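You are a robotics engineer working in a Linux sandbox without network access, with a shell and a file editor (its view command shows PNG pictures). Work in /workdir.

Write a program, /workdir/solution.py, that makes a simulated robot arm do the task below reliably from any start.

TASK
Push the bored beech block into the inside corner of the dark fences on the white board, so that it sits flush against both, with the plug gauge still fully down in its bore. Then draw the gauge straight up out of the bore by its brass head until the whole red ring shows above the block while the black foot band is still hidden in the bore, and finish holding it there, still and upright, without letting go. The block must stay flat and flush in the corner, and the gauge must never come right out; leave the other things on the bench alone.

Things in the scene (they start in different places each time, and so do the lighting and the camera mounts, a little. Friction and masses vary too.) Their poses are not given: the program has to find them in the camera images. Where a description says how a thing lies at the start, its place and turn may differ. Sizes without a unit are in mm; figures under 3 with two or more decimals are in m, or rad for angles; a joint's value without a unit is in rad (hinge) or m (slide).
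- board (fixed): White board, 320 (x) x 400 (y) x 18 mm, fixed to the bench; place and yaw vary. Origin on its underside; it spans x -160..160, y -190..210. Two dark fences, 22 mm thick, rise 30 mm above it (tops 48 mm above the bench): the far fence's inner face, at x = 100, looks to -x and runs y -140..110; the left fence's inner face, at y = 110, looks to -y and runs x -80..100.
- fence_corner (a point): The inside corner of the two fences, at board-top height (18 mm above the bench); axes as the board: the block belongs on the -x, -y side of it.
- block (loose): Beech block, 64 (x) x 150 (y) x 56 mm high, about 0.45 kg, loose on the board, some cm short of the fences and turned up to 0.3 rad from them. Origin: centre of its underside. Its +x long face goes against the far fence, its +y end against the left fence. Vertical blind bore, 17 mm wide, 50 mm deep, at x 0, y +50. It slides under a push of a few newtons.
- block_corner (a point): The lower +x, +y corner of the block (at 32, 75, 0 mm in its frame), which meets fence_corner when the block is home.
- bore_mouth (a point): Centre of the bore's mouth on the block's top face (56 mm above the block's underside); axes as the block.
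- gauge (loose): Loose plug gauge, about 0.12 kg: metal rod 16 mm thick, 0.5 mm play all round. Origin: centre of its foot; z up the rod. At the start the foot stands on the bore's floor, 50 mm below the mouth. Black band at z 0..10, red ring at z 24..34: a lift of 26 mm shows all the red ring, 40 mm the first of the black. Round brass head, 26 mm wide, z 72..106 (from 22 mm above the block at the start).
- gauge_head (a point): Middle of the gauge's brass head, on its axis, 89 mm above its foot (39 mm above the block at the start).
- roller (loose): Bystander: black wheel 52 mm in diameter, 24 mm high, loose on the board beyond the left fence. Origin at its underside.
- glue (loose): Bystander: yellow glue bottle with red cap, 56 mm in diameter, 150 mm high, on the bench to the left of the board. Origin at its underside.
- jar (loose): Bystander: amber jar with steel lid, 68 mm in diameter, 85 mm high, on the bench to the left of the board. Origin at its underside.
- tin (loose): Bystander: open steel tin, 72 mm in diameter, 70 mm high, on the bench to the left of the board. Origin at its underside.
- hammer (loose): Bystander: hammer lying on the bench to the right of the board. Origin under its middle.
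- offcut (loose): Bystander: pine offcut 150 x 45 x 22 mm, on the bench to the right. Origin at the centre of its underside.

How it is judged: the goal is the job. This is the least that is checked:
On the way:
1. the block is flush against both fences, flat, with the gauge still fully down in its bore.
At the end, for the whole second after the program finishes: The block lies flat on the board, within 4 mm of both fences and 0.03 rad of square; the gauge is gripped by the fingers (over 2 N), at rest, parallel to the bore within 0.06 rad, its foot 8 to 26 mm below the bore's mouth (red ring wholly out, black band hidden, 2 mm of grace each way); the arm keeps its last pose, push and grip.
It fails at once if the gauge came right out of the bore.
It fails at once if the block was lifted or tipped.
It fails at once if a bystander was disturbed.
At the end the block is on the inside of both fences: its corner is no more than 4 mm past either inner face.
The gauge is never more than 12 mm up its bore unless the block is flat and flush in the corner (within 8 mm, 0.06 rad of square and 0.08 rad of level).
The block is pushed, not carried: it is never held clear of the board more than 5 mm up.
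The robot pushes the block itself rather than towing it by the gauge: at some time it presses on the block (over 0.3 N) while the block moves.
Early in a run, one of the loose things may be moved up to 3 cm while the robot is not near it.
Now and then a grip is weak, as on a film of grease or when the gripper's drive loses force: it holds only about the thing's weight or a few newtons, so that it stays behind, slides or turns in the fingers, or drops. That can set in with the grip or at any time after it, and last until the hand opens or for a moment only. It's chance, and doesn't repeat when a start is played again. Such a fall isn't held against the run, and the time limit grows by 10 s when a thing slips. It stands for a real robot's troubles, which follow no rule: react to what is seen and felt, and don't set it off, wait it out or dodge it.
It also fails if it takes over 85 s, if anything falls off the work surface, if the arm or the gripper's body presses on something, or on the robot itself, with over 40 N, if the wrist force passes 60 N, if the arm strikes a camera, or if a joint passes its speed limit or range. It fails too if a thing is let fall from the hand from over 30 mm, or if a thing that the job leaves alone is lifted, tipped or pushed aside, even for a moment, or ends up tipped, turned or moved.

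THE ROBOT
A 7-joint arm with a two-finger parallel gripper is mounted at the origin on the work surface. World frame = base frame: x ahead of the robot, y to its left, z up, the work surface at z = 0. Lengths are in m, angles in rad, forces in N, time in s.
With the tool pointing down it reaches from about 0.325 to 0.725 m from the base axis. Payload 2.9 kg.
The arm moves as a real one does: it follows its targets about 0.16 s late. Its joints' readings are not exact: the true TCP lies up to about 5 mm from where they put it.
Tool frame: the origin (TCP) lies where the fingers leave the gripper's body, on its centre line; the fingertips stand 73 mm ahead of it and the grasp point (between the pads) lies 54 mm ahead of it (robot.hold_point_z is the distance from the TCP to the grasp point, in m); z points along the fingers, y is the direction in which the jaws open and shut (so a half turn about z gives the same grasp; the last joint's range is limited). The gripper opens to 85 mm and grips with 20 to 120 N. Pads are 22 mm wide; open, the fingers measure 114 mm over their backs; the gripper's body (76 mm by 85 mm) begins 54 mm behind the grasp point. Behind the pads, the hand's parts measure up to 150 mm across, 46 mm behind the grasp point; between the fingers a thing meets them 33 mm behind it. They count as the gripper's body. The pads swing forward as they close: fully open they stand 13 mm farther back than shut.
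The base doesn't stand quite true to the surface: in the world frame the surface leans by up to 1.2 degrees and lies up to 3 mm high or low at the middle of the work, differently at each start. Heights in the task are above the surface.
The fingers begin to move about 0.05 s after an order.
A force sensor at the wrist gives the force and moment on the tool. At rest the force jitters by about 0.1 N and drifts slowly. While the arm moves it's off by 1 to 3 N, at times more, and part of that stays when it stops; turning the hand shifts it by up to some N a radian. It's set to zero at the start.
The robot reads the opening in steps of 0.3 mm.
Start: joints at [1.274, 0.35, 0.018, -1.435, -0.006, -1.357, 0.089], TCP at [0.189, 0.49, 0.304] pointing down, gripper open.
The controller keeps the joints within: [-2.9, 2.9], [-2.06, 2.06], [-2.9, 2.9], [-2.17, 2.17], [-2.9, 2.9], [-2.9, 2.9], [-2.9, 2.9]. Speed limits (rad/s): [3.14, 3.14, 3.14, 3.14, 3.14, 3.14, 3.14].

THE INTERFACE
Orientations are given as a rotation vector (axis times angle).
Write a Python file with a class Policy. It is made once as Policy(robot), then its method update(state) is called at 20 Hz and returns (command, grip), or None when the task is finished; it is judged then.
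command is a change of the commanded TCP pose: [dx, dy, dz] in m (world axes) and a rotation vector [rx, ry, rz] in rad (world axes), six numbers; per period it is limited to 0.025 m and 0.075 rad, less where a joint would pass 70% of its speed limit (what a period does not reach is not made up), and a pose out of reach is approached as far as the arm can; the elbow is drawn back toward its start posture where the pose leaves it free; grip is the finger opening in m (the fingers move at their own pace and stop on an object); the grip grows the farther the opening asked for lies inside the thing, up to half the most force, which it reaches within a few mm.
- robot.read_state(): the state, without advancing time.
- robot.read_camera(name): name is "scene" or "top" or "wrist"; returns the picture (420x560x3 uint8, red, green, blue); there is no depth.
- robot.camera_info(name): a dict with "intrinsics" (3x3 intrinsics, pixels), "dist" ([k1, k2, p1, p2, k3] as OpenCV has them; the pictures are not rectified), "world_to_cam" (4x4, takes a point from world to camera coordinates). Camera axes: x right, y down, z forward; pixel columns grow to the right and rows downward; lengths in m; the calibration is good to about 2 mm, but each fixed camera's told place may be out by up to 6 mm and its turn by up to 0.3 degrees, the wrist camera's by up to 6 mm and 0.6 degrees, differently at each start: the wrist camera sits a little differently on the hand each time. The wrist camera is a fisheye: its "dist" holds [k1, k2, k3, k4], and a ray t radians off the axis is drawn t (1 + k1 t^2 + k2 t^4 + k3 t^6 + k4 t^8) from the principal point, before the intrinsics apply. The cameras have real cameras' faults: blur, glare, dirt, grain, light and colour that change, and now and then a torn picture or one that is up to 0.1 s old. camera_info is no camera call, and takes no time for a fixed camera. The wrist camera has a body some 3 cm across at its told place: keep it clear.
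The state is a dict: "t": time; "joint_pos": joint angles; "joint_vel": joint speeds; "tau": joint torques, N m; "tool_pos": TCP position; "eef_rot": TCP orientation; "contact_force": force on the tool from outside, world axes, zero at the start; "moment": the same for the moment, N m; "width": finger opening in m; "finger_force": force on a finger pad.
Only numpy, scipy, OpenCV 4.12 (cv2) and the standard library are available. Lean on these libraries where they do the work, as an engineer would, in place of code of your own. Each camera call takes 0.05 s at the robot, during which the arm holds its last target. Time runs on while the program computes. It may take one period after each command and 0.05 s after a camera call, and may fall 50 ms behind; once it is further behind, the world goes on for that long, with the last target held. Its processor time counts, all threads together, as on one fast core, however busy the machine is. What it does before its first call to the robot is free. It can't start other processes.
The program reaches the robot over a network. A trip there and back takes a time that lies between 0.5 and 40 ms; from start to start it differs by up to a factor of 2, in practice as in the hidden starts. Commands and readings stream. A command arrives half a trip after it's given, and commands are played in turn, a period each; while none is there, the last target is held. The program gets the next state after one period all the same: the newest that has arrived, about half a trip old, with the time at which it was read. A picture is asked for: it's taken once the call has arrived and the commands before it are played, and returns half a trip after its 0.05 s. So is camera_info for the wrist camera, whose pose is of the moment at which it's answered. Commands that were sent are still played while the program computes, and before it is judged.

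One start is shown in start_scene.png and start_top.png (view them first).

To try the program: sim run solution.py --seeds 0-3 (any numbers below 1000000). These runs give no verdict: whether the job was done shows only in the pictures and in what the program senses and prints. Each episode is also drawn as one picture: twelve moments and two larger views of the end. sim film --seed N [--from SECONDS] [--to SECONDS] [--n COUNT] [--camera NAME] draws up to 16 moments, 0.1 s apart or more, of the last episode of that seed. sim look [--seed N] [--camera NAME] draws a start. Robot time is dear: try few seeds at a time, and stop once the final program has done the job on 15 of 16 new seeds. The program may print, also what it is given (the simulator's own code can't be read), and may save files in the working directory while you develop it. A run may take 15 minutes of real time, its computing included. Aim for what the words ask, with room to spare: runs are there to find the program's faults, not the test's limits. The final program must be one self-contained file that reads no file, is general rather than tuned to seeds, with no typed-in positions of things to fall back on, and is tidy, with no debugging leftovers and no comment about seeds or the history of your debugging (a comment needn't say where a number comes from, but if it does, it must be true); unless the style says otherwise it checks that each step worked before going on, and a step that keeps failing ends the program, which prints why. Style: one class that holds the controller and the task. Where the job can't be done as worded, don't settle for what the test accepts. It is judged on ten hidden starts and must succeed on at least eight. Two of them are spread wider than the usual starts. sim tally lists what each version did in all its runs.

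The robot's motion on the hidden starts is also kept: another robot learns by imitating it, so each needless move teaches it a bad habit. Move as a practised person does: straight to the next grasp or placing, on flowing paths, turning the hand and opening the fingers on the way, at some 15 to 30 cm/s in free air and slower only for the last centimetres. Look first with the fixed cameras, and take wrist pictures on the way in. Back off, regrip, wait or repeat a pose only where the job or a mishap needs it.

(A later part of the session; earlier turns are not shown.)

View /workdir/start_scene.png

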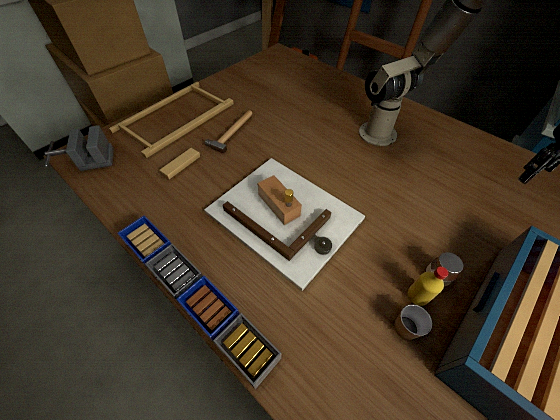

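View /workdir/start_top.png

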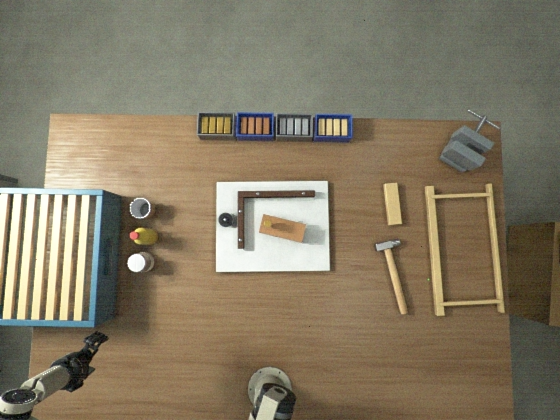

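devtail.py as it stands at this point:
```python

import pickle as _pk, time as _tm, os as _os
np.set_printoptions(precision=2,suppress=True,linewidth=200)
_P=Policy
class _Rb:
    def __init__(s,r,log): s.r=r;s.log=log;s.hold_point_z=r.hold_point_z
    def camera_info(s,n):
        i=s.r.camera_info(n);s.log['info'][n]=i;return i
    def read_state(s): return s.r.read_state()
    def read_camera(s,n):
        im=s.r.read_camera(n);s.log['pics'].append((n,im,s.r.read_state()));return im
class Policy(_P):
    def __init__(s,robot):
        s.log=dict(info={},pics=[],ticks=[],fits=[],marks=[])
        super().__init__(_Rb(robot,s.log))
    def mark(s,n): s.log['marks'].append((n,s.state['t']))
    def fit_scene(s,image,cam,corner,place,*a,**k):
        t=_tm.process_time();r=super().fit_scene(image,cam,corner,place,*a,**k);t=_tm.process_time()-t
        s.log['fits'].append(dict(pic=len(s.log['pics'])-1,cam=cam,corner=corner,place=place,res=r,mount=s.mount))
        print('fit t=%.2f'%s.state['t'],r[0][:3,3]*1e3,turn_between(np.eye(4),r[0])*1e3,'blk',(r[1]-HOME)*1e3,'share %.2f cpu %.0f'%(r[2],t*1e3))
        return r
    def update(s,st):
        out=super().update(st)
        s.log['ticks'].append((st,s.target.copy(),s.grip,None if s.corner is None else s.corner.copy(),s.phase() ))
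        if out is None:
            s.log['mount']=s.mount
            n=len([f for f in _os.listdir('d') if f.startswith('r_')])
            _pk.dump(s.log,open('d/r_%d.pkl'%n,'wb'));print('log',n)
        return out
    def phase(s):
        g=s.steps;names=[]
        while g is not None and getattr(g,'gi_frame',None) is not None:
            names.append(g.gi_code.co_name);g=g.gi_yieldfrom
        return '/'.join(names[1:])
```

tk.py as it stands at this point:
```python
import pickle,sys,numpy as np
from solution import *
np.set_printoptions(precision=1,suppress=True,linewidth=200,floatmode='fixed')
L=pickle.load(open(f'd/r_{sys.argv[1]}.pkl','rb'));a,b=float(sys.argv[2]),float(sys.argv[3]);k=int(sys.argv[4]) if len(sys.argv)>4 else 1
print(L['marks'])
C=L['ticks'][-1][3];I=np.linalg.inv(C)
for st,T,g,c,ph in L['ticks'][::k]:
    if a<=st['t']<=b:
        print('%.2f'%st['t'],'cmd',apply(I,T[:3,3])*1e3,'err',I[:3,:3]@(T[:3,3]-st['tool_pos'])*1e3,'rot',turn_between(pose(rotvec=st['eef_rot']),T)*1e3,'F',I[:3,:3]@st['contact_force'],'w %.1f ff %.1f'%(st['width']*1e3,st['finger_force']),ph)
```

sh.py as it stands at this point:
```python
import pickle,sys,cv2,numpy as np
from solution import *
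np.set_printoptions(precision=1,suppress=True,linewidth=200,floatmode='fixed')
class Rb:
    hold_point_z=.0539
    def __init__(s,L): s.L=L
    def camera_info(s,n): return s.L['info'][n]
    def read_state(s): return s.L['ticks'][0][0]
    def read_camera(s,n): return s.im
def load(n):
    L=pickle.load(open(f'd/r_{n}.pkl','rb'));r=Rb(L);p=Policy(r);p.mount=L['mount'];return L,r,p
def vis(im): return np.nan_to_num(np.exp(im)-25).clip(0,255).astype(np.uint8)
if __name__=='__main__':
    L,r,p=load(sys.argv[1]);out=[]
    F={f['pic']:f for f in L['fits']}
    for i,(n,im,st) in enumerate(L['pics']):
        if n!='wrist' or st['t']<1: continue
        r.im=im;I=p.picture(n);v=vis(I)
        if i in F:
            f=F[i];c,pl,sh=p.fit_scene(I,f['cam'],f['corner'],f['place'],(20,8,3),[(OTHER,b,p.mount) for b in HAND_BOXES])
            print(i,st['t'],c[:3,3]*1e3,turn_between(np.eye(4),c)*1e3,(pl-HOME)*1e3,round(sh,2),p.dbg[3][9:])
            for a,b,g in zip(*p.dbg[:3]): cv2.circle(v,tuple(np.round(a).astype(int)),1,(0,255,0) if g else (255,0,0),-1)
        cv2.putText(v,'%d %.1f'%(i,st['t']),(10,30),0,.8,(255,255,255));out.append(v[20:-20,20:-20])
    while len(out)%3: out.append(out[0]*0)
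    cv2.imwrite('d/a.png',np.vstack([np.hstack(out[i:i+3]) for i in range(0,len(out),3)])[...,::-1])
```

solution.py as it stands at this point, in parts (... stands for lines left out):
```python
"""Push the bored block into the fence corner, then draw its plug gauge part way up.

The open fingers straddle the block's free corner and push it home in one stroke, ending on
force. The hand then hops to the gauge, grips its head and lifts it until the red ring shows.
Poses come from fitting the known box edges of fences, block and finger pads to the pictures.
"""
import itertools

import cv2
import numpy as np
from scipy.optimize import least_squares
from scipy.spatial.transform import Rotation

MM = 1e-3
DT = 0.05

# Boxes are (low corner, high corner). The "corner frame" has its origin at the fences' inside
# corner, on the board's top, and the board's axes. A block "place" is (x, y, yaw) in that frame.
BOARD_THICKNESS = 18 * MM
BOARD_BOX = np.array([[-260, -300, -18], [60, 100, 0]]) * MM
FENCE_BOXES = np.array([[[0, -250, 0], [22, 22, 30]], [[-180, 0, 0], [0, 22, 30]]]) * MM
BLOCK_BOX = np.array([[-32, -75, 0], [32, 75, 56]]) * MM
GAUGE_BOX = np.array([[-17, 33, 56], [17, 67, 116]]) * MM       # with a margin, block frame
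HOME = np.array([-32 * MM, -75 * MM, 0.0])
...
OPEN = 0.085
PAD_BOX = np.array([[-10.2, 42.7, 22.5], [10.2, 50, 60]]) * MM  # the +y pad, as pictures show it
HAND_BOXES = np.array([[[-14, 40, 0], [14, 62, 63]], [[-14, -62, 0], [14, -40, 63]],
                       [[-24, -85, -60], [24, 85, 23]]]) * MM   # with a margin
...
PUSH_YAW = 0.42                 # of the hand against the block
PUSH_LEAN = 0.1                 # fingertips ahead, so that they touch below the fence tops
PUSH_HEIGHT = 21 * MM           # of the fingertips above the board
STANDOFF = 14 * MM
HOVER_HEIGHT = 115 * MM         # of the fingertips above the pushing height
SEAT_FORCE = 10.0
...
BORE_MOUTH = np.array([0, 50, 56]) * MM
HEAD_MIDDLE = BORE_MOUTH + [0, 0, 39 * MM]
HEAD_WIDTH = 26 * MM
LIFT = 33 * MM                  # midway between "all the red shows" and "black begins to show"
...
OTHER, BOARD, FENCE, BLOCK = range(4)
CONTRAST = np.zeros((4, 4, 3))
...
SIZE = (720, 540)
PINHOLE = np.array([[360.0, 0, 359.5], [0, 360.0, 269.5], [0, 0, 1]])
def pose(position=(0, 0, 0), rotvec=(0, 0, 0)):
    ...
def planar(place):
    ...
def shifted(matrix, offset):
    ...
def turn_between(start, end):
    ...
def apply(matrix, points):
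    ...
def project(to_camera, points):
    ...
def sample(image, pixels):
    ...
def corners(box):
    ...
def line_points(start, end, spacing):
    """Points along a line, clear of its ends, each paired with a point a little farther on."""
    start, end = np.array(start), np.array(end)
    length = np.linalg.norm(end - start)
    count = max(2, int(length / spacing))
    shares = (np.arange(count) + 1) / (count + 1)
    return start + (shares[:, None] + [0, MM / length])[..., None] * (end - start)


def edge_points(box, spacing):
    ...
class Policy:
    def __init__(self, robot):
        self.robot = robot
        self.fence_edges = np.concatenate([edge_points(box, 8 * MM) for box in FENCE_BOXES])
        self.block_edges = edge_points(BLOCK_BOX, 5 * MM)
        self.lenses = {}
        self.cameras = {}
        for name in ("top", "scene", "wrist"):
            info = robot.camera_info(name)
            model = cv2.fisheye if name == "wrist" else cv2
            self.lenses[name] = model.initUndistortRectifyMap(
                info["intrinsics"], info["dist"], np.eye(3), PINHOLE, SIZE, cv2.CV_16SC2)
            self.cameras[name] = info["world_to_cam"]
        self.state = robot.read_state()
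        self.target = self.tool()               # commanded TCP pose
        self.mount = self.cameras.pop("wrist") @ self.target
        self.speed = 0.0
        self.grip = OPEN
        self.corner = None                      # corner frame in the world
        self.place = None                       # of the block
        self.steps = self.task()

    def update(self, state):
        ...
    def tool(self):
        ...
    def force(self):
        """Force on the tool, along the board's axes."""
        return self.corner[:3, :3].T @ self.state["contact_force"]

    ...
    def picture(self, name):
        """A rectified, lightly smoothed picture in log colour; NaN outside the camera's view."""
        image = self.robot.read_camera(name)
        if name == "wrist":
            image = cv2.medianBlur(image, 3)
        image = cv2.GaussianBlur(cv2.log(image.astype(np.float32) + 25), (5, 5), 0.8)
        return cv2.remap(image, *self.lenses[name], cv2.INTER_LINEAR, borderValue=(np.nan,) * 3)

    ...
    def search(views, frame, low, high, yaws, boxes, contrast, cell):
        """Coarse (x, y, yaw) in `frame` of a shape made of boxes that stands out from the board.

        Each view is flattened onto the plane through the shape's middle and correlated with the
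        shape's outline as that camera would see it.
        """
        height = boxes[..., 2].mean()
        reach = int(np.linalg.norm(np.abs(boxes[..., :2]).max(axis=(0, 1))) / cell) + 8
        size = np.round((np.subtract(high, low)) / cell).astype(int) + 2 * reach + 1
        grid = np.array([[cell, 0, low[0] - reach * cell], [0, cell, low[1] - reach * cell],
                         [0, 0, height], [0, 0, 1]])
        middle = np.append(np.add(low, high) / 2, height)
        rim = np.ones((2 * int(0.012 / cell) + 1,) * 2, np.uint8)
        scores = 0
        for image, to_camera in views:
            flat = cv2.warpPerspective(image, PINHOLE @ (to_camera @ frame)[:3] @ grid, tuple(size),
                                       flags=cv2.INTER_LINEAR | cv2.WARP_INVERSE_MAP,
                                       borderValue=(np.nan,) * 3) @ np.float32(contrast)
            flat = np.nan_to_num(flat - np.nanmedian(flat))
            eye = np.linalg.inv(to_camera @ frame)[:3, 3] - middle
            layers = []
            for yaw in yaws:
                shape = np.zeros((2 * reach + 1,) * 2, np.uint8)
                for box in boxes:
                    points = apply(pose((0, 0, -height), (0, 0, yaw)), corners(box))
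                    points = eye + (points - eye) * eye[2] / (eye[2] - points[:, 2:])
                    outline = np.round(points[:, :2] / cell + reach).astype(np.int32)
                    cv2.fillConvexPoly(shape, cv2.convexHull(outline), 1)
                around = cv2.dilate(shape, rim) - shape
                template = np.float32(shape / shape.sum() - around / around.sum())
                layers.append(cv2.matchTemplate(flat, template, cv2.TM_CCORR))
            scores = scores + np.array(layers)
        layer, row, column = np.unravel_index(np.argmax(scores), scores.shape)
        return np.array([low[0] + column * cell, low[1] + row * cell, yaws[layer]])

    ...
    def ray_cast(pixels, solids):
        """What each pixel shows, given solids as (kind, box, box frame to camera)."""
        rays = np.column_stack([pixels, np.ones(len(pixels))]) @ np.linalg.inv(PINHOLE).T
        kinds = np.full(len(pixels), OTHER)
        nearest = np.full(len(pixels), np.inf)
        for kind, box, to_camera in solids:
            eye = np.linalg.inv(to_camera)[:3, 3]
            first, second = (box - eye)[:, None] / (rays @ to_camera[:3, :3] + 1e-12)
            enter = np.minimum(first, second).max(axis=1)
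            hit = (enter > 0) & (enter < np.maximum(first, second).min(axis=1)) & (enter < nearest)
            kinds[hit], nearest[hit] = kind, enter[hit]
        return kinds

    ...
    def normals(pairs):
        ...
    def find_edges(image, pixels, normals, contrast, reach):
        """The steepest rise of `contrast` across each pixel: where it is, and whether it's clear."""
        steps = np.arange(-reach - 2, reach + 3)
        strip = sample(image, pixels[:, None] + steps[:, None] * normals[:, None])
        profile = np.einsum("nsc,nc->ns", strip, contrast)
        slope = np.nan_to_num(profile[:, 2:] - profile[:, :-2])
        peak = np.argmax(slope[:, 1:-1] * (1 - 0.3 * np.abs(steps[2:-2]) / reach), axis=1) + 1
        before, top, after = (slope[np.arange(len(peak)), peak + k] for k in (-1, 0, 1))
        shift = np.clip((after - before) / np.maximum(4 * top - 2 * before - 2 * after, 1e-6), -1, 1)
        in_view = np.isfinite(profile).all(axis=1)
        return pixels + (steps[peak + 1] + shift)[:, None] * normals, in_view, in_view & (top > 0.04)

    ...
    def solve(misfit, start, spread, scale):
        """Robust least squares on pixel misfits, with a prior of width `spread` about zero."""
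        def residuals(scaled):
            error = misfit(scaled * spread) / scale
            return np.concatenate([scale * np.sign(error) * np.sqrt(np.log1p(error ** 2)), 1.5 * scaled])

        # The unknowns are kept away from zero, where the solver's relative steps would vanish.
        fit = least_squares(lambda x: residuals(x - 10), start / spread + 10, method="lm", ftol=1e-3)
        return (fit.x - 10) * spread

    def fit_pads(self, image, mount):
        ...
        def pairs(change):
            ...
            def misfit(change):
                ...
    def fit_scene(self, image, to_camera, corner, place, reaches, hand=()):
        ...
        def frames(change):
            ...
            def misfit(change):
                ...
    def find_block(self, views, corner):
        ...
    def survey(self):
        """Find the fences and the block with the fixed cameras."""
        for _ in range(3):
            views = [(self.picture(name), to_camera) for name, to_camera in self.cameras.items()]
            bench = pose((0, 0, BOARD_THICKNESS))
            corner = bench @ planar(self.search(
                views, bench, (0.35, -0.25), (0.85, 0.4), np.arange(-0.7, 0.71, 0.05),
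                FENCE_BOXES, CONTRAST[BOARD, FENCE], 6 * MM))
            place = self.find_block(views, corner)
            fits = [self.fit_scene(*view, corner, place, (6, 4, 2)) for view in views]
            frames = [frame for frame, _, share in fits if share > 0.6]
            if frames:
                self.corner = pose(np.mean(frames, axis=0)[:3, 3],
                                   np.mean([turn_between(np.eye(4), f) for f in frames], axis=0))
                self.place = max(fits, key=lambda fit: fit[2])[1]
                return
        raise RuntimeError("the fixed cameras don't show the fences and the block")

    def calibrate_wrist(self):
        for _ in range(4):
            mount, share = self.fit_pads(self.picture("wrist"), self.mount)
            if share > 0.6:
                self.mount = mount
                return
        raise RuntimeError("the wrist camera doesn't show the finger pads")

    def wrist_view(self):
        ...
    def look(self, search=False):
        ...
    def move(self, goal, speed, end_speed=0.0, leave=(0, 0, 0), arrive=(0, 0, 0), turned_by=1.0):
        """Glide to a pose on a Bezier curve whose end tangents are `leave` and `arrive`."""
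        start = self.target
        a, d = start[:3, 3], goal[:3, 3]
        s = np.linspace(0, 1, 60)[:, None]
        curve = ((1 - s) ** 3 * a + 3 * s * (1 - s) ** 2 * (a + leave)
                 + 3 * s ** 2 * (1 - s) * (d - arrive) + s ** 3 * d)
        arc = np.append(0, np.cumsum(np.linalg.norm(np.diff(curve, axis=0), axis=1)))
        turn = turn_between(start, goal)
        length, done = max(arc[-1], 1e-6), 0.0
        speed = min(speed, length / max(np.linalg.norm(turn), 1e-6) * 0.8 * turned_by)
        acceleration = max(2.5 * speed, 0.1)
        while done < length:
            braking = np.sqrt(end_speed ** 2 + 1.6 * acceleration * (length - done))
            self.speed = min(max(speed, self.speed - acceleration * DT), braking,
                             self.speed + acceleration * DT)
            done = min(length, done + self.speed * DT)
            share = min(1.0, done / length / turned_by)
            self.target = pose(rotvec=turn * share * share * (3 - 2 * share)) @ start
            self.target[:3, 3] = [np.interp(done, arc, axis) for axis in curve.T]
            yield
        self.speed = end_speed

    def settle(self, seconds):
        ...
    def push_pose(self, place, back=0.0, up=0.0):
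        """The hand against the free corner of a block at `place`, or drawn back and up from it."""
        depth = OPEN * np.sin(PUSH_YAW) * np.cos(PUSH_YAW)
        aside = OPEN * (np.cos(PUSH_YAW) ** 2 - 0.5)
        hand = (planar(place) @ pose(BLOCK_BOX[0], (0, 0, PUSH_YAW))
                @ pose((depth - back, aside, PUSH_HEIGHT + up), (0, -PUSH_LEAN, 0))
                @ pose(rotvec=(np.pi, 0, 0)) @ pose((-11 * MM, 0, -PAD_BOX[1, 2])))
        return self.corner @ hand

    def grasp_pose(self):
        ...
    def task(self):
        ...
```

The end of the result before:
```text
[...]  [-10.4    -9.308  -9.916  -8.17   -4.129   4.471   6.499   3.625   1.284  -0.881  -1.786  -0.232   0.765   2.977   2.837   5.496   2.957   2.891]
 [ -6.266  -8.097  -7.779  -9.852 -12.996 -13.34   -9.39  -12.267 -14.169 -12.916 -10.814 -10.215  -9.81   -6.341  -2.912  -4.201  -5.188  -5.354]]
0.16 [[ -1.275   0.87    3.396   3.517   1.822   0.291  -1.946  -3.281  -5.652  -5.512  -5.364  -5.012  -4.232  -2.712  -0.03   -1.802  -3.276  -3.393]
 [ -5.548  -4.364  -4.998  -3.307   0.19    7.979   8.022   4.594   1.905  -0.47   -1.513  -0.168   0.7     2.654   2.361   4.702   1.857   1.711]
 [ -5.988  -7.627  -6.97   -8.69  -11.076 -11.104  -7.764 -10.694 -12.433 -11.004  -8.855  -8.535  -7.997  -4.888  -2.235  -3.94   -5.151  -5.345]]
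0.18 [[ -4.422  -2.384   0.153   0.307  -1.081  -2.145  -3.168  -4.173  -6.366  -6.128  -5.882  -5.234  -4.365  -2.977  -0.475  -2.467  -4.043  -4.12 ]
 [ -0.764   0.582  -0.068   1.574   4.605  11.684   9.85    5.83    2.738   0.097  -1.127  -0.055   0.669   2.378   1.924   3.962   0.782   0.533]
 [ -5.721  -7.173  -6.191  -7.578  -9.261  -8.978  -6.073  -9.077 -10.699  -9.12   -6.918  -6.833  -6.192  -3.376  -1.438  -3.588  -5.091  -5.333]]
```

```bash
cd /workdir; cat > solution.py <<'E'
"""Push the bored block into the fence corner, then draw its plug gauge part way up.

The open fingers straddle the block's free corner and push it home in one stroke that ends on
force. The hand then hops to the gauge, grips its head and lifts it until the red ring shows.
Poses come from fitting the known outlines of board, fences, block and finger pads to pictures.
"""
import itertools

import cv2
import numpy as np
from scipy.optimize import least_squares
from scipy.spatial.transform import Rotation

MM = 1e-3
DT = 0.05
ARM_LAG = 0.18

# Boxes are (low corner, high corner). The "corner frame" has its origin at the fences' inside
# corner, on the board's top, and the board's axes. A block's "place" is (x, y, yaw) in that frame.
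BOARD_BOX = np.array([[-260, -300, -18], [60, 100, 0]]) * MM
FENCE_BOXES = np.array([[[0, -250, 0], [22, 22, 30]], [[-180, 0, 0], [0, 22, 30]]]) * MM
BLOCK_BOX = np.array([[-32, -75, 0], [32, 75, 56]]) * MM
HOME = np.array([-32 * MM, -75 * MM, 0.0])
FLUSH_GAP = 2.5 * MM
FLUSH_YAW = 0.02

# The gauge, fully down, in the block's frame.
GAUGE_BOX = np.array([[-14, 36, 56], [14, 64, 114]]) * MM
HEAD_TOP = np.array([0, 50, 112]) * MM
HEAD_RADIUS = 13 * MM
HEAD_DEPTH = 11 * MM            # from the head's top down to the grasp point
LIFT = 33 * MM                  # midway between all the red showing and the first of the black
LIFT_TOLERANCE = 3 * MM

# The hand, in the tool frame.
OPEN = 0.085
SHUT = 0.016
PAD_HALF_WIDTH = 11 * MM
PAD_BOX = np.array([[-10.2, 42.7, 22.5], [10.2, 50, 60]]) * MM  # the open +y pad, as pictured
FIRM_GRIP = 20.0

# Pushing: one pad's leading edge bears on the block's long face, the other's on its end face.
HAND_YAW = 0.42                 # against the block
PUSH_LEAN = 0.1                 # fingertips ahead, so that they bear below the fence tops
PUSH_HEIGHT = 22 * MM           # of the fingertips above the board
STANDOFF = 15 * MM
SEAT_FORCE = np.array([7.0, 4.0])   # on the far and on the left fence

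# What a pixel shows, and the mix of log(red, green, blue) that rises from one to the other.
OTHER, BENCH, BOARD, FENCE, BLOCK = range(5)
CONTRAST = np.zeros((5, 5, 3))
CONTRAST[BOARD, BENCH] = (0.5, 0, -1)
CONTRAST[FENCE, BOARD] = (0, 0.5, 0.5)
CONTRAST[BOARD, BLOCK] = (1, 0, -1)
CONTRAST[FENCE, BLOCK] = (0.5, 0.5, 0)
CONTRAST = CONTRAST - CONTRAST.transpose(1, 0, 2)
BRASS = np.array([0, 1.0, -1.0])

# All pictures are rectified to this pinhole camera.
SIZE = (720, 540)
PINHOLE = np.array([[360.0, 0, 359.5], [0, 360.0, 269.5], [0, 0, 1]])
UNSEEN = (np.nan,) * 3


def pose(position=(0, 0, 0), rotvec=(0, 0, 0)):
    matrix = np.eye(4)
    matrix[:3, :3] = cv2.Rodrigues(np.array(rotvec, float))[0]
    matrix[:3, 3] = position
    return matrix


def planar(place):
    return pose((place[0], place[1], 0), (0, 0, place[2]))


def difference(start, end):
    """Shift and rotation vector, in world axes, that take one pose to another."""
    turn = Rotation.from_matrix(end[:3, :3] @ start[:3, :3].T).as_rotvec()
    return np.concatenate([end[:3, 3] - start[:3, 3], turn])


def moved(start, shift, turn=(0, 0, 0)):
    end = pose(rotvec=turn) @ start
    end[:3, 3] = start[:3, 3] + shift
    return end


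def between(start, end, share):
    return moved(start, *np.split(share * difference(start, end), 2))


def apply(matrix, points):
    return points @ matrix[:3, :3].T + matrix[:3, 3]


def project(to_camera, points):
    rays = apply(to_camera, points) @ PINHOLE.T
    return rays[..., :2] / np.maximum(rays[..., 2:], 1e-6)


def sample(image, pixels):
    return cv2.remap(image, pixels.astype(np.float32), None, cv2.INTER_LINEAR, borderValue=UNSEEN)


def corners(box):
    return np.array(list(itertools.product(*box.T)))


def line_points(start, end, spacing):
    """Points along a line, clear of its ends, each paired with a point a little farther on."""
    start, end = np.array(start), np.array(end)
    length = np.linalg.norm(end - start)
    count = max(2, int(length / spacing))
    shares = (np.arange(count) + 1) / (count + 1)
    return start + (shares[:, None] + [0, MM / length])[..., None] * (end - start)


def edge_points(box, spacing):
    return np.concatenate([line_points(a, b, spacing)
                           for a, b in itertools.combinations(corners(box), 2)
                           if np.count_nonzero(a - b) == 1])


class Policy:
    """The controller and the task. Steps are generators that yield once per control period."""

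    def __init__(self, robot):
        self.robot = robot
        outlines = [(BOARD, edge_points(BOARD_BOX, 16 * MM)),
                    *((FENCE, edge_points(box, 8 * MM)) for box in FENCE_BOXES),
                    (BLOCK, edge_points(BLOCK_BOX, 4 * MM))]
        self.edges = np.concatenate([points for _, points in outlines])
        self.edge_kinds = np.concatenate([[kind] * len(points) for kind, points in outlines])
        self.lenses, self.cameras = {}, {}
        for name in ("top", "scene", "wrist"):
            info = robot.camera_info(name)
            model = cv2.fisheye if name == "wrist" else cv2
            self.lenses[name] = model.initUndistortRectifyMap(
                info["intrinsics"], info["dist"], np.eye(3), PINHOLE, SIZE, cv2.CV_16SC2)
            self.cameras[name] = info["world_to_cam"]

        self.state = robot.read_state()
        self.mount = self.cameras.pop("wrist") @ self.tool()    # tool frame to wrist camera
        self.target = self.tool()       # where the TCP should read
        self.sent = self.tool()         # the pose that the commands add up to
        self.sent_at = self.state["t"]
        self.pending = np.zeros(6)      # commanded motion that the arm has yet to make
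        self.droop = np.zeros(6)        # steady difference between sent and read pose
        self.touching = False
        self.speed = 0.0
        self.grip = OPEN
        self.corner = None              # corner frame in the world
        self.place = None               # of the block
        self.steps = self.task()

    # ------------------------------------------------------------ controller

    def update(self, state):
        self.state = state
        self.pending *= np.exp(-(state["t"] - self.sent_at) / ARM_LAG)
        self.sent_at = state["t"]
        if not self.touching:
            gain = 0.25 / (1 + (np.linalg.norm(self.pending[:3]) / (10 * MM)) ** 2)
            seen = difference(self.tool(), self.sent) - self.pending
            self.droop = np.clip(self.droop + gain * (seen - self.droop), -0.03, 0.03)
        try:
            next(self.steps)
        except StopIteration:
            return None
        except RuntimeError as reason:
            print(f"Stopped at {state['t']:.1f} s: {reason}.")
            return None
        wanted = moved(self.target, *np.split(self.droop, 2))
        command = difference(self.sent, wanted)
        self.sent = wanted
        self.pending += command
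        return command, self.grip

    def tool(self):
        return pose(self.state["tool_pos"], self.state["eef_rot"])

    def force(self):
        """Force on the tool, along the board's axes."""
        return self.corner[:3, :3].T @ self.state["contact_force"]

    def move(self, goal, speed, end_speed=0.0, leave=0.0, arrive=0.0, stop=lambda: False):
        """Glide to a pose on a Bezier curve whose end tangents are `leave` and `arrive`.

        Returns False if `stop` cut the move short.
        """
        start = self.target
        a, b = start[:3, 3], goal[:3, 3]
        s = np.linspace(0, 1, 60)[:, None]
        curve = ((1 - s) ** 3 * a + 3 * s * (1 - s) ** 2 * (a + leave)
                 + 3 * s ** 2 * (1 - s) * (b - arrive) + s ** 3 * b)
        arc = np.append(0, np.cumsum(np.linalg.norm(np.diff(curve, axis=0), axis=1)))
        length, done = max(arc[-1], 1e-5), 0.0
        speed = min(speed, 0.6 * length / max(np.linalg.norm(difference(start, goal)[3:]), 1e-6))
        acceleration = max(2.5 * speed, 0.15)
        while done < length:
            if stop():
                self.speed = 0.0
                return False
            braking = np.sqrt(end_speed ** 2 + 1.6 * acceleration * (length - done))
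            self.speed = min(speed, braking, self.speed + acceleration * DT)
            done += self.speed * DT
            if done > length - 0.5 * end_speed * DT:
                done = length
            share = min(1.0, done / length / 0.85)
            self.target = between(start, goal, share * share * (3 - 2 * share))
            self.target[:3, 3] = [np.interp(done, arc, axis) for axis in curve.T]
            yield
        self.speed = end_speed
        return True

    def wait(self, seconds, until=lambda: False):
        self.speed = 0.0
        for _ in range(round(seconds / DT)):
            if until():
                return
            yield

    # ------------------------------------------------------------ vision

    def picture(self, name):
        """A rectified, lightly smoothed picture in log colour; NaN outside the camera's view."""
        image = self.robot.read_camera(name)
        if name == "wrist":
            image = cv2.medianBlur(image, 3)
        image = cv2.GaussianBlur(cv2.log(image.astype(np.float32) + 25), (5, 5), 0.8)
        return cv2.remap(image, *self.lenses[name], cv2.INTER_LINEAR, borderValue=UNSEEN)

    def wrist_view(self):
        """A wrist picture, and the world-to-camera transform of the moment it was taken."""
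        before, asked = self.tool(), self.state["t"]
        image = self.picture("wrist")
        self.state = self.robot.read_state()
        share = 1 - 0.06 / max(self.state["t"] - asked, 0.06)
        return image, self.mount @ np.linalg.inv(between(before, self.tool(), share))

    @staticmethod
    def search(views, frame, low, high, yaws, boxes, contrast, cell):
        """Coarse (x, y, yaw) in `frame` of a shape made of boxes that stands out from the board.

        Each view is flattened onto the plane through the shape's middle and correlated with the
        shape's outline as that camera would see it.
        """
        height = boxes[..., 2].mean()
        reach = int(np.linalg.norm(np.abs(boxes[..., :2]).max(axis=(0, 1))) / cell) + 8
        size = np.round(np.subtract(high, low) / cell).astype(int) + 2 * reach + 1
        grid = np.array([[cell, 0, low[0] - reach * cell], [0, cell, low[1] - reach * cell],
                         [0, 0, height], [0, 0, 1]])
        middle = np.append(np.add(low, high) / 2, height)
        rim = np.ones((2 * int(12 * MM / cell) + 1,) * 2, np.uint8)
        scores = 0
        for image, to_camera in views:
            flat = cv2.warpPerspective(image, PINHOLE @ (to_camera @ frame)[:3] @ grid, tuple(size),
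                                       flags=cv2.INTER_LINEAR | cv2.WARP_INVERSE_MAP,
                                       borderValue=UNSEEN) @ np.float32(contrast)
            flat = np.nan_to_num(flat - np.nanmedian(flat))
            eye = np.linalg.inv(to_camera @ frame)[:3, 3] - middle
            layers = []
            for yaw in yaws:
                shape = np.zeros((2 * reach + 1,) * 2, np.uint8)
                for box in boxes:
                    points = apply(pose((0, 0, -height), (0, 0, yaw)), corners(box))
                    points = eye + (points - eye) * eye[2] / (eye[2] - points[:, 2:])
                    outline = np.round(points[:, :2] / cell + reach).astype(np.int32)
                    cv2.fillConvexPoly(shape, cv2.convexHull(outline), 1)
                around = cv2.dilate(shape, rim) - shape
                template = np.float32(shape / shape.sum() - around / around.sum())
                layers.append(cv2.matchTemplate(flat, template, cv2.TM_CCORR))
            scores = scores + np.array(layers)
        layer, row, column = np.unravel_index(np.argmax(scores), scores.shape)
        return np.array([low[0] + column * cell, low[1] + row * cell, yaws[layer]])

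    def search_block(self, views, corner):
        return self.search(views, corner, (-0.2, -0.25), (-0.02, -0.06), np.arange(-0.64, 0.65, 0.08),
                           BLOCK_BOX[None], CONTRAST[BOARD, BLOCK], 4 * MM)

    def hand_solids(self):
        """Boxes that cover what the hand hides from the wrist camera at its present opening."""
        inner = self.state["width"] / 2 / MM
        tip = 74 - 12 * (self.state["width"] / OPEN) ** 2
        finger = np.array([[[-13, inner - 1, 0], [13, inner + 14, tip]],
                           [[-21, 0.75 * inner, -20], [21, inner + 45, tip - 42]]])
        palm = np.array([[[-32, -45, -20], [32, 45, 3]]])
        boxes = np.concatenate([finger, finger * [1, -1, 1], palm]) * MM
        return [(OTHER, box, self.mount) for box in boxes]

    @staticmethod
    def ray_cast(pixels, solids):
        """What each pixel shows, given solids as (kind, box, box frame to camera)."""
        rays = np.linalg.solve(PINHOLE, np.vstack([pixels.T, np.ones(len(pixels))]))
        kinds = np.full(len(pixels), BENCH)
        nearest = np.full(len(pixels), np.inf)
        for kind, box, to_camera in solids:
            eye = np.linalg.inv(to_camera)[:3, 3]
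            first, second = (box - eye)[..., None] / (to_camera[:3, :3].T @ rays + 1e-12)
            enter = np.minimum(first, second).max(axis=0)
            hit = (enter > 0) & (enter < np.maximum(first, second).min(axis=0)) & (enter < nearest)
            kinds[hit], nearest[hit] = kind, enter[hit]
        return kinds

    @staticmethod
    def normals(pairs):
        along = pairs[:, 1] - pairs[:, 0]
        return along[:, ::-1] * [-1, 1] / (np.linalg.norm(along, axis=1, keepdims=True) + 1e-12)

    @staticmethod
    def find_edges(image, pixels, normals, contrast, reach):
        """The steepest rise of `contrast` across each pixel: (where, in view, distinct)."""
        steps = np.arange(-reach - 2, reach + 3)
        strip = sample(image, pixels[:, None] + steps[:, None] * normals[:, None])
        profile = np.einsum("nsc,nc->ns", strip, contrast)
        slope = np.nan_to_num(profile[:, 2:] - profile[:, :-2])
        peak = np.argmax(slope[:, 1:-1] * (1 - 0.3 * np.abs(steps[2:-2]) / reach), axis=1) + 1
        before, top, after = (slope[np.arange(len(peak)), peak + k] for k in (-1, 0, 1))
        shift = np.clip((after - before) / np.maximum(4 * top - 2 * (before + after), 1e-6), -1, 1)
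        in_view = np.isfinite(profile).all(axis=1)
        return pixels + (steps[peak + 1] + shift)[:, None] * normals, in_view, in_view & (top > 0.03)

    @staticmethod
    def solve(misfit, start, spread, scale):
        """Robust least squares on pixel misfits, with a prior of width `spread` about zero."""
        # The unknowns are kept away from zero, where the solver's relative steps would vanish.
        def residuals(unknowns):
            error = misfit((unknowns - 10) * spread) / scale
            return np.append(scale * np.sign(error) * np.sqrt(np.log1p(error ** 2)), 1.5 * (unknowns - 10))

        return (least_squares(residuals, start / spread + 10, method="lm", ftol=3e-3).x - 10) * spread

    def fit_pads(self, image):
        """The wrist camera's mount from the outline of the open pads, and the share that fits."""
        (back, _, root), (front, _, tip) = PAD_BOX
        lines = []
        for side in (1, -1):
            inner, outer = side * PAD_BOX[:, 1]
            path = [(back, inner, (root + tip) / 2), (back, inner, tip), (front, inner, tip),
                    (front, outer, tip)][::-side]
            lines += [line_points(a, b, 1.5 * MM) for a, b in zip(path, path[1:])]
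        points = np.concatenate(lines)
        contrast = np.tile([1.0, 0, 0], (len(points), 1))
        spread = np.array([4 * MM] * 3 + [0.005] * 3)
        change = np.zeros(6)

        def mount(change):
            return pose(change[:3], change[3:]) @ self.mount

        for reach in (22, 8, 4, 3):
            pairs = project(mount(change), points)
            normals = self.normals(pairs)
            found, _, distinct = self.find_edges(image, pairs[:, 0], normals, contrast, reach)

            def misfit(change):
                return np.sum((project(mount(change), points[:, 0]) - found) * normals, axis=1)[distinct]

            change = self.solve(misfit, change, spread, reach / 5)
        return mount(change), np.sum(np.abs(misfit(change)) < 1) / len(points)

    def fit_scene(self, view, corner, place, reaches, doubt, hand=()):
        """Refine the corner frame and the block's place, known to about `doubt`, on one picture.

        Also returns the share of the fences' or the block's outline that fits, whichever is less.
        """
        image, to_camera = view
        kinds = self.edge_kinds
        # Corner frame (6), block's place (3), and how far blur swells each kind of outline (3).
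        spread = np.array([0.02, 0.02, 0.008, 0.01, 0.01, 0.1, doubt, doubt, 10 * doubt, 1, 1, 1])
        change = np.zeros(len(spread))

        def frames(change):
            board = to_camera @ corner @ pose(change[:3], change[3:6])
            return board, board @ planar(place + change[6:9])

        for reach in reaches:
            board, block = frames(change)
            solids = [(BOARD, BOARD_BOX, board), (BLOCK, BLOCK_BOX, block), (OTHER, GAUGE_BOX, block),
                      *((FENCE, box, board) for box in FENCE_BOXES), *hand]
            pairs = np.concatenate([project(board, self.edges[kinds != BLOCK]),
                                    project(block, self.edges[kinds == BLOCK])])
            pixels, normals = pairs[:, 0], self.normals(pairs)
            # An edge counts where it's an outline; slivers beside it don't set its contrast.
            sides = np.concatenate([pixels + step * normals for step in (-2.5, -0.02, 0.02, 2.5)])
            behind, just_behind, just_ahead, ahead = self.ray_cast(sides, solids).reshape(4, -1)
            contrast = CONTRAST[behind, ahead]
            found, in_view, distinct = self.find_edges(image, pixels, normals, contrast, reach)
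            expected = in_view & contrast.any(axis=1) & (just_behind != just_ahead)
            used = expected & distinct
            fixed_points = self.edges[used & (kinds != BLOCK), 0]
            block_points = self.edges[used & (kinds == BLOCK), 0]
            outward = np.where(behind == kinds, 1, -1)[used]
            goal, across, swell = found[used], normals[used], 9 + kinds[used] - BOARD

            def misfit(change):
                board, block = frames(change)
                model = np.concatenate([project(board, fixed_points), project(block, block_points)])
                return np.sum((model - goal) * across, axis=1) + outward * change[swell]

            change = self.solve(misfit, change, spread, reach / 5)
        fitting = kinds[used][np.abs(misfit(change)) < 1.5]
        share = min(np.sum(fitting == kind) / max(np.sum(kinds[expected] == kind), 12)
                    for kind in (FENCE, BLOCK))
        self.dbg = (pixels[expected], found[expected], np.isin(np.flatnonzero(expected), np.flatnonzero(used)[np.abs(misfit(change)) < 1.5]), change) #DBG
        return corner @ pose(change[:3], change[3:6]), place + change[6:9], share

    def find_head(self, image, candidates, arc):
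        """The candidate for the middle of the head's top (tool frame) that its far rim fits best.

        None if no rim stands out.
        """
        angles = np.linspace(-arc, arc, 21)
        spokes = np.column_stack([-np.cos(angles), np.sin(angles), 0 * angles])
        inside, outside = (sample(image, project(self.mount, candidates[:, None] + radius * spokes))
                           for radius in (HEAD_RADIUS - 0.8 * MM, HEAD_RADIUS + 0.5 * MM))
        scores = np.nan_to_num((inside - outside) @ BRASS).mean(axis=1)
        self.dbg_head = scores #DBG
        return candidates[np.argmax(scores)] if scores.max() > 0.06 else None

    def survey(self):
        """Find the fences and the block with the fixed cameras."""
        bench = pose((0, 0, -BOARD_BOX[0, 2]))
        for _ in range(3):
            views = [(self.picture(name), to_camera) for name, to_camera in self.cameras.items()]
            corner = bench @ planar(self.search(
                views, bench, (0.35, -0.3), (0.9, 0.45), np.arange(-0.7, 0.71, 0.05),
                FENCE_BOXES, CONTRAST[BOARD, FENCE], 6 * MM))
            place = self.search_block(views, corner)
            fits = [self.fit_scene(view, corner, place, (6, 4, 2), 0.02) for view in views]
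            fits = [fit for fit in fits if fit[2] > 0.6]
            if fits:
                self.corner = between(fits[0][0], fits[-1][0], 0.5)
                self.place = (fits[0][1] + fits[-1][1]) / 2
                return
        raise RuntimeError("the fixed cameras don't show the fences and the block")

    def calibrate_wrist(self):
        for _ in range(4):
            mount, share = self.fit_pads(self.picture("wrist"))
            if share > 0.6:
                self.mount = mount
                return
        raise RuntimeError("the wrist camera doesn't show the finger pads")

    def look(self, reaches, doubt):
        """Update the corner frame and the block's place with the wrist camera; returns its view.

        If the block isn't where it was expected, the board is searched for it.
        """
        for _ in range(4):
            view, hand = self.wrist_view(), self.hand_solids()
            fit = self.fit_scene(view, self.corner, self.place, reaches, doubt, hand)
            if fit[2] < 0.75:
                place = self.search_block([view], self.corner)
                other = self.fit_scene(view, self.corner, place, (20, 8, 3), 0.02, hand)
                fit = other if other[2] > fit[2] + 0.15 else fit
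            if fit[2] > 0.5:
                self.corner, self.place = fit[:2]
                return view
        raise RuntimeError("the wrist camera doesn't show the fences and the block")

    def head_height_in_hand(self, head):
        """Tool z of the top of the gripped head, which was last seen at `head`."""
        candidates = np.tile([head[0], 0, 0], (240, 1))
        candidates[:, 2] = head[2] + np.linspace(-10 * MM, 38 * MM, len(candidates))
        for _ in range(4):
            found = self.find_head(self.picture("wrist"), candidates, 0.8)
            if found is not None:
                return found[2]
        raise RuntimeError("the wrist camera doesn't show the gauge's head")

    # ------------------------------------------------------------ task

    def push_pose(self, place, back=0.0, up=0.0):
        """The hand against the free corner of a block at `place`, or drawn back and up from it."""
        depth = OPEN * np.sin(HAND_YAW) * np.cos(HAND_YAW)
        aside = OPEN * (np.cos(HAND_YAW) ** 2 - 0.5)
        return (self.corner @ planar(place) @ pose(BLOCK_BOX[0], (0, 0, HAND_YAW))
                @ pose((depth - back, aside, PUSH_HEIGHT + up), (0, -PUSH_LEAN, 0))
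                @ pose(rotvec=(np.pi, 0, 0)) @ pose((-PAD_HALF_WIDTH, 0, -PAD_BOX[1, 2])))

    def grasp_pose(self, head, up=0.0):
        """The hand round the head whose top is at `head` in the corner frame, or above that."""
        return (self.corner @ pose(head + [0, 0, up - HEAD_DEPTH], (0, 0, HAND_YAW))
                @ pose(rotvec=(np.pi, 0, 0)) @ pose((0, 0, -self.robot.hold_point_z)))

    def head_top(self):
        return apply(planar(self.place), HEAD_TOP)

    def is_flush(self):
        error = np.abs(self.place - HOME)
        return error[:2].max() < FLUSH_GAP and error[2] < FLUSH_YAW

    def pressing(self, limit):
        """A test for a force that is `limit` off the present one."""
        tare = self.force()
        return lambda: np.linalg.norm(self.force() - tare) > limit

    def reach_block(self, leave):
        """Come down behind the block's free corner, looking on the way. False if obstructed."""
        up = self.corner[:3, 2]
        yield from self.move(self.push_pose(self.place, STANDOFF, 0.11), 0.3, 0.1, leave, -0.08 * up)
        self.look((20, 8, 3), 0.02)
        yield from self.move(self.push_pose(self.place, STANDOFF, 0.055), 0.13, 0.08,
                             -0.015 * up, -0.015 * up)
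        self.look((16, 6, 3), 0.01)
        goal = self.push_pose(self.place, 4 * MM)
        return (yield from self.move(goal, 0.1, 0.05, -0.055 * up, 0.007 * goal[:3, 0],
                                     stop=self.pressing(10)))

    def push_block(self):
        """Slide the block to the left fence, then along that to the far one, and seat it."""
        self.touching = True
        tare = self.force()
        yield from self.move(self.push_pose(HOME - [5 * MM, 0, 0]), 0.08, 0.02,
                             0.015 * self.target[:3, 0], stop=self.pressing(12))
        limit = self.push_pose(HOME + [12 * MM, 25 * MM, 0])
        on_left_fence, steady = False, 0
        for _ in range(round(4 / DT)):
            lacking = SEAT_FORCE - (tare - self.force())[:2]
            on_left_fence |= lacking[1] < 0.5
            steady = steady + 1 if lacking.max() < 1 else 0
            room = self.corner[:3, :2].T @ difference(self.target, limit)[:3]
            if steady >= 3 or room.min() < 0:
                break
            # The arm is much stiffer along its reach than across it.
            velocity = np.clip(lacking * [1.6 * MM, 4 * MM] + 2 * MM, -0.02, [0.012, 0.02])
            if not on_left_fence:
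                velocity[0] = min(velocity[0], 0.004)
            self.target = moved(self.target, self.corner[:3, :2] @ velocity * DT)
            yield
        self.speed = 0.0
        self.place = HOME.copy()

    def reach_gauge(self):
        """Draw back from the block, so as not to drag it up, and hop to above the gauge."""
        up = self.corner[:3, 2]
        back = -self.corner[:3, :2].sum(axis=1) / np.sqrt(2)
        clear = moved(self.target, 0.018 * back + 0.002 * up)
        yield from self.move(clear, 0.1, 0.08)
        self.touching = False
        yield from self.move(self.grasp_pose(self.head_top(), 0.03), 0.22, 0.05,
                             0.17 * up + 0.02 * back, -0.03 * up)
        self.look((16, 6, 3), 0.005)

    def grip_gauge(self):
        """Come down round the head, centre on it and close.

        Returns the head's top in the tool frame, or None if the grip isn't firm.
        """
        if not (yield from self.move(self.grasp_pose(self.head_top()), 0.07, stop=self.pressing(10))):
            raise RuntimeError("the hand met something on its way down to the gauge")
        yield from self.wait(0.1)
        offsets = np.mgrid[-6:6.1:0.5, -5:5.1:0.25, 0:1].reshape(3, -1).T * MM
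        for _ in range(4):
            image, to_camera = self.look((8, 3), 0.003)
            to_tool = np.linalg.inv(self.mount) @ to_camera @ self.corner
            head = self.find_head(image, apply(to_tool, self.head_top()) + offsets, 1.4)
            if head is not None:
                break
        else:
            raise RuntimeError("the wrist camera doesn't show the gauge's head")
        print('head', head*1e3, apply(to_tool, self.head_top())*1e3, self.dbg_head.max()) #DBG
        self.grip = SHUT
        yield from self.move(self.grasp_pose(apply(np.linalg.inv(to_tool), head)), 0.03)
        self.touching = True
        yield from self.wait(1.2, until=self.holds_head)
        yield from self.wait(0.1)
        return np.array([0, 0, self.robot.hold_point_z - HEAD_DEPTH]) if self.holds_head() else None

    def holds_head(self):
        return (self.state["finger_force"] > FIRM_GRIP
                and abs(self.state["width"] - 2 * HEAD_RADIUS) < 5 * MM)

    def draw_gauge(self, head):
        """Lift the gripped gauge and watch that it stays there. Returns (success, its lift)."""
        up = self.corner[:3, 2]
        seated = self.head_height_in_hand(head)
        start, tare = self.tool(), self.force()

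        def trouble():
            return not self.holds_head() or tare[2] - self.force()[2] > 12

        def lift():
            slip = self.head_height_in_hand(head) - seated
            print('slip', slip*1e3, up @ difference(start, self.tool())[:3]*1e3, self.dbg_head.max()) #DBG
            return up @ difference(start, self.tool())[:3] - slip

        height = 0.0
        for _ in range(2):
            yield from self.move(moved(self.target, (LIFT - height) * up), 0.05, stop=trouble)
            yield from self.wait(0.3)
            earlier = lift()
            yield from self.wait(0.25)
            height = lift()
            if trouble() or height < earlier - 1 * MM or abs(height - LIFT) > 10 * MM:
                break
            if abs(height - LIFT) < LIFT_TOLERANCE:
                return True, height
        return False, height

    def release_gauge(self, height):
        """Let the gauge, lifted by `height`, back down its bore and open the hand."""
        down = moved(self.target, -max(height, 0.0) * self.corner[:3, 2])
        yield from self.move(down, 0.05, stop=self.pressing(6))
        yield from self.wait(0.2)
        self.grip = OPEN
        self.touching = False
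        yield from self.wait(1.2, until=lambda: self.state["width"] > 0.7 * OPEN)

    def bring_block_home(self, leave):
        for _ in range(3):
            if (yield from self.reach_block(leave)):
                yield from self.push_block()
                yield from self.reach_gauge()
                if self.is_flush():
                    return
            print("The block isn't home yet; pushing again.")
            leave = 0.1 * self.corner[:3, 2]
        raise RuntimeError("the block won't go flush into the corner")

    def task(self):
        self.survey()
        self.calibrate_wrist()
        yield from self.bring_block_home(leave=0.0)
        for _ in range(5):
            head = yield from self.grip_gauge()
            done, height = (False, 0.0) if head is None else (yield from self.draw_gauge(head))
            if done:
                self.look((8, 3), 0.003) #DBG
                print(f"Done: the block is home and the gauge is held {height / MM:.0f} mm up.")
                return
            print("The gauge slipped or the grip is weak; gripping again.")
            yield from self.release_gauge(height)
        raise RuntimeError("the gauge keeps slipping")
E
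python3 - <<'E'
s=open('devtail.py').read()
s=s.replace("def fit_scene(s,image,cam,corner,place,*a,**k):","def fit_scene(s,view,corner,place,*a,**k):").replace("super().fit_scene(image,cam,corner","super().fit_scene(view,corner").replace("cam=cam,","cam=view[1],args=a[:2],").replace("turn_between(np.eye(4),r[0])","difference(np.eye(4),r[0])[3:]")
open('devtail.py','w').write(s)
s=open('tk.py').read().replace("turn_between(pose(rotvec=st['eef_rot']),T)","difference(pose(rotvec=st['eef_rot']),T)[3:]")
open('tk.py','w').write(s)
s=open('sh.py').read()
s=s.replace("p.fit_scene(I,f['cam'],f['corner'],f['place'],(20,8,3),[(OTHER,b,p.mount) for b in HAND_BOXES])","p.fit_scene((I,f['cam']),f['corner'],f['place'],*f.get('args',((20,8,3),.005)),p.hand_solids())").replace("turn_between(np.eye(4),c)","difference(np.eye(4),c)[3:]").replace("r.im=im;","r.im=im;p.state=st;")
s=s.replace("        cv2.putText","""        m=p.ray_cast(np.mgrid[:720,:540].reshape(2,-1).T.astype(float),p.hand_solids()).reshape(720,540).T==OTHER
        cv2.drawContours(v,cv2.findContours(m.astype(np.uint8),0,1)[0],-1,(80,80,255))
        cv2.putText""").replace("(10,30)","(30,50)")
open('sh.py','w').write(s)
E
python3 sh.py 0
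```

View /workdir/d/a.png

```text
3 3.1083 [681.6 133.1  11.1] [  3.7   7.2 224.8] [-76.1 -76.5 -53.4] 0.81 [ 0.0 -1.5  0.2]
4 3.6667 [679.5 135.9  12.3] [  0.4  13.1 222.5] [-76.7 -77.4 -51.1] 0.97 [-0.0 -1.4  0.0]
5 8.625 [679.3 132.8  18.5] [  5.1   9.7 223.9] [ 0.3  2.9 -0.7] 0.77 [-0.5 -0.7  0.3]
6 10.1417 [679.1 136.4  13.8] [ -7.6  10.3 221.7] [-0.5 -0.2 -4.8] 0.95 [ 0.7 -1.0 -0.0]
7 11.15 [677.8 134.4  19.5] [ -6.0   5.9 222.2] [ 0.4  0.6 -7.9] 0.77 [ 1.1 -1.8 -0.0]
8 11.8083 [677.7 135.4  19.2] [-15.5   2.5 221.5] [ 9.3 -0.7 -3.2] 0.68 [ 1.3 -1.5 -0.0]
```

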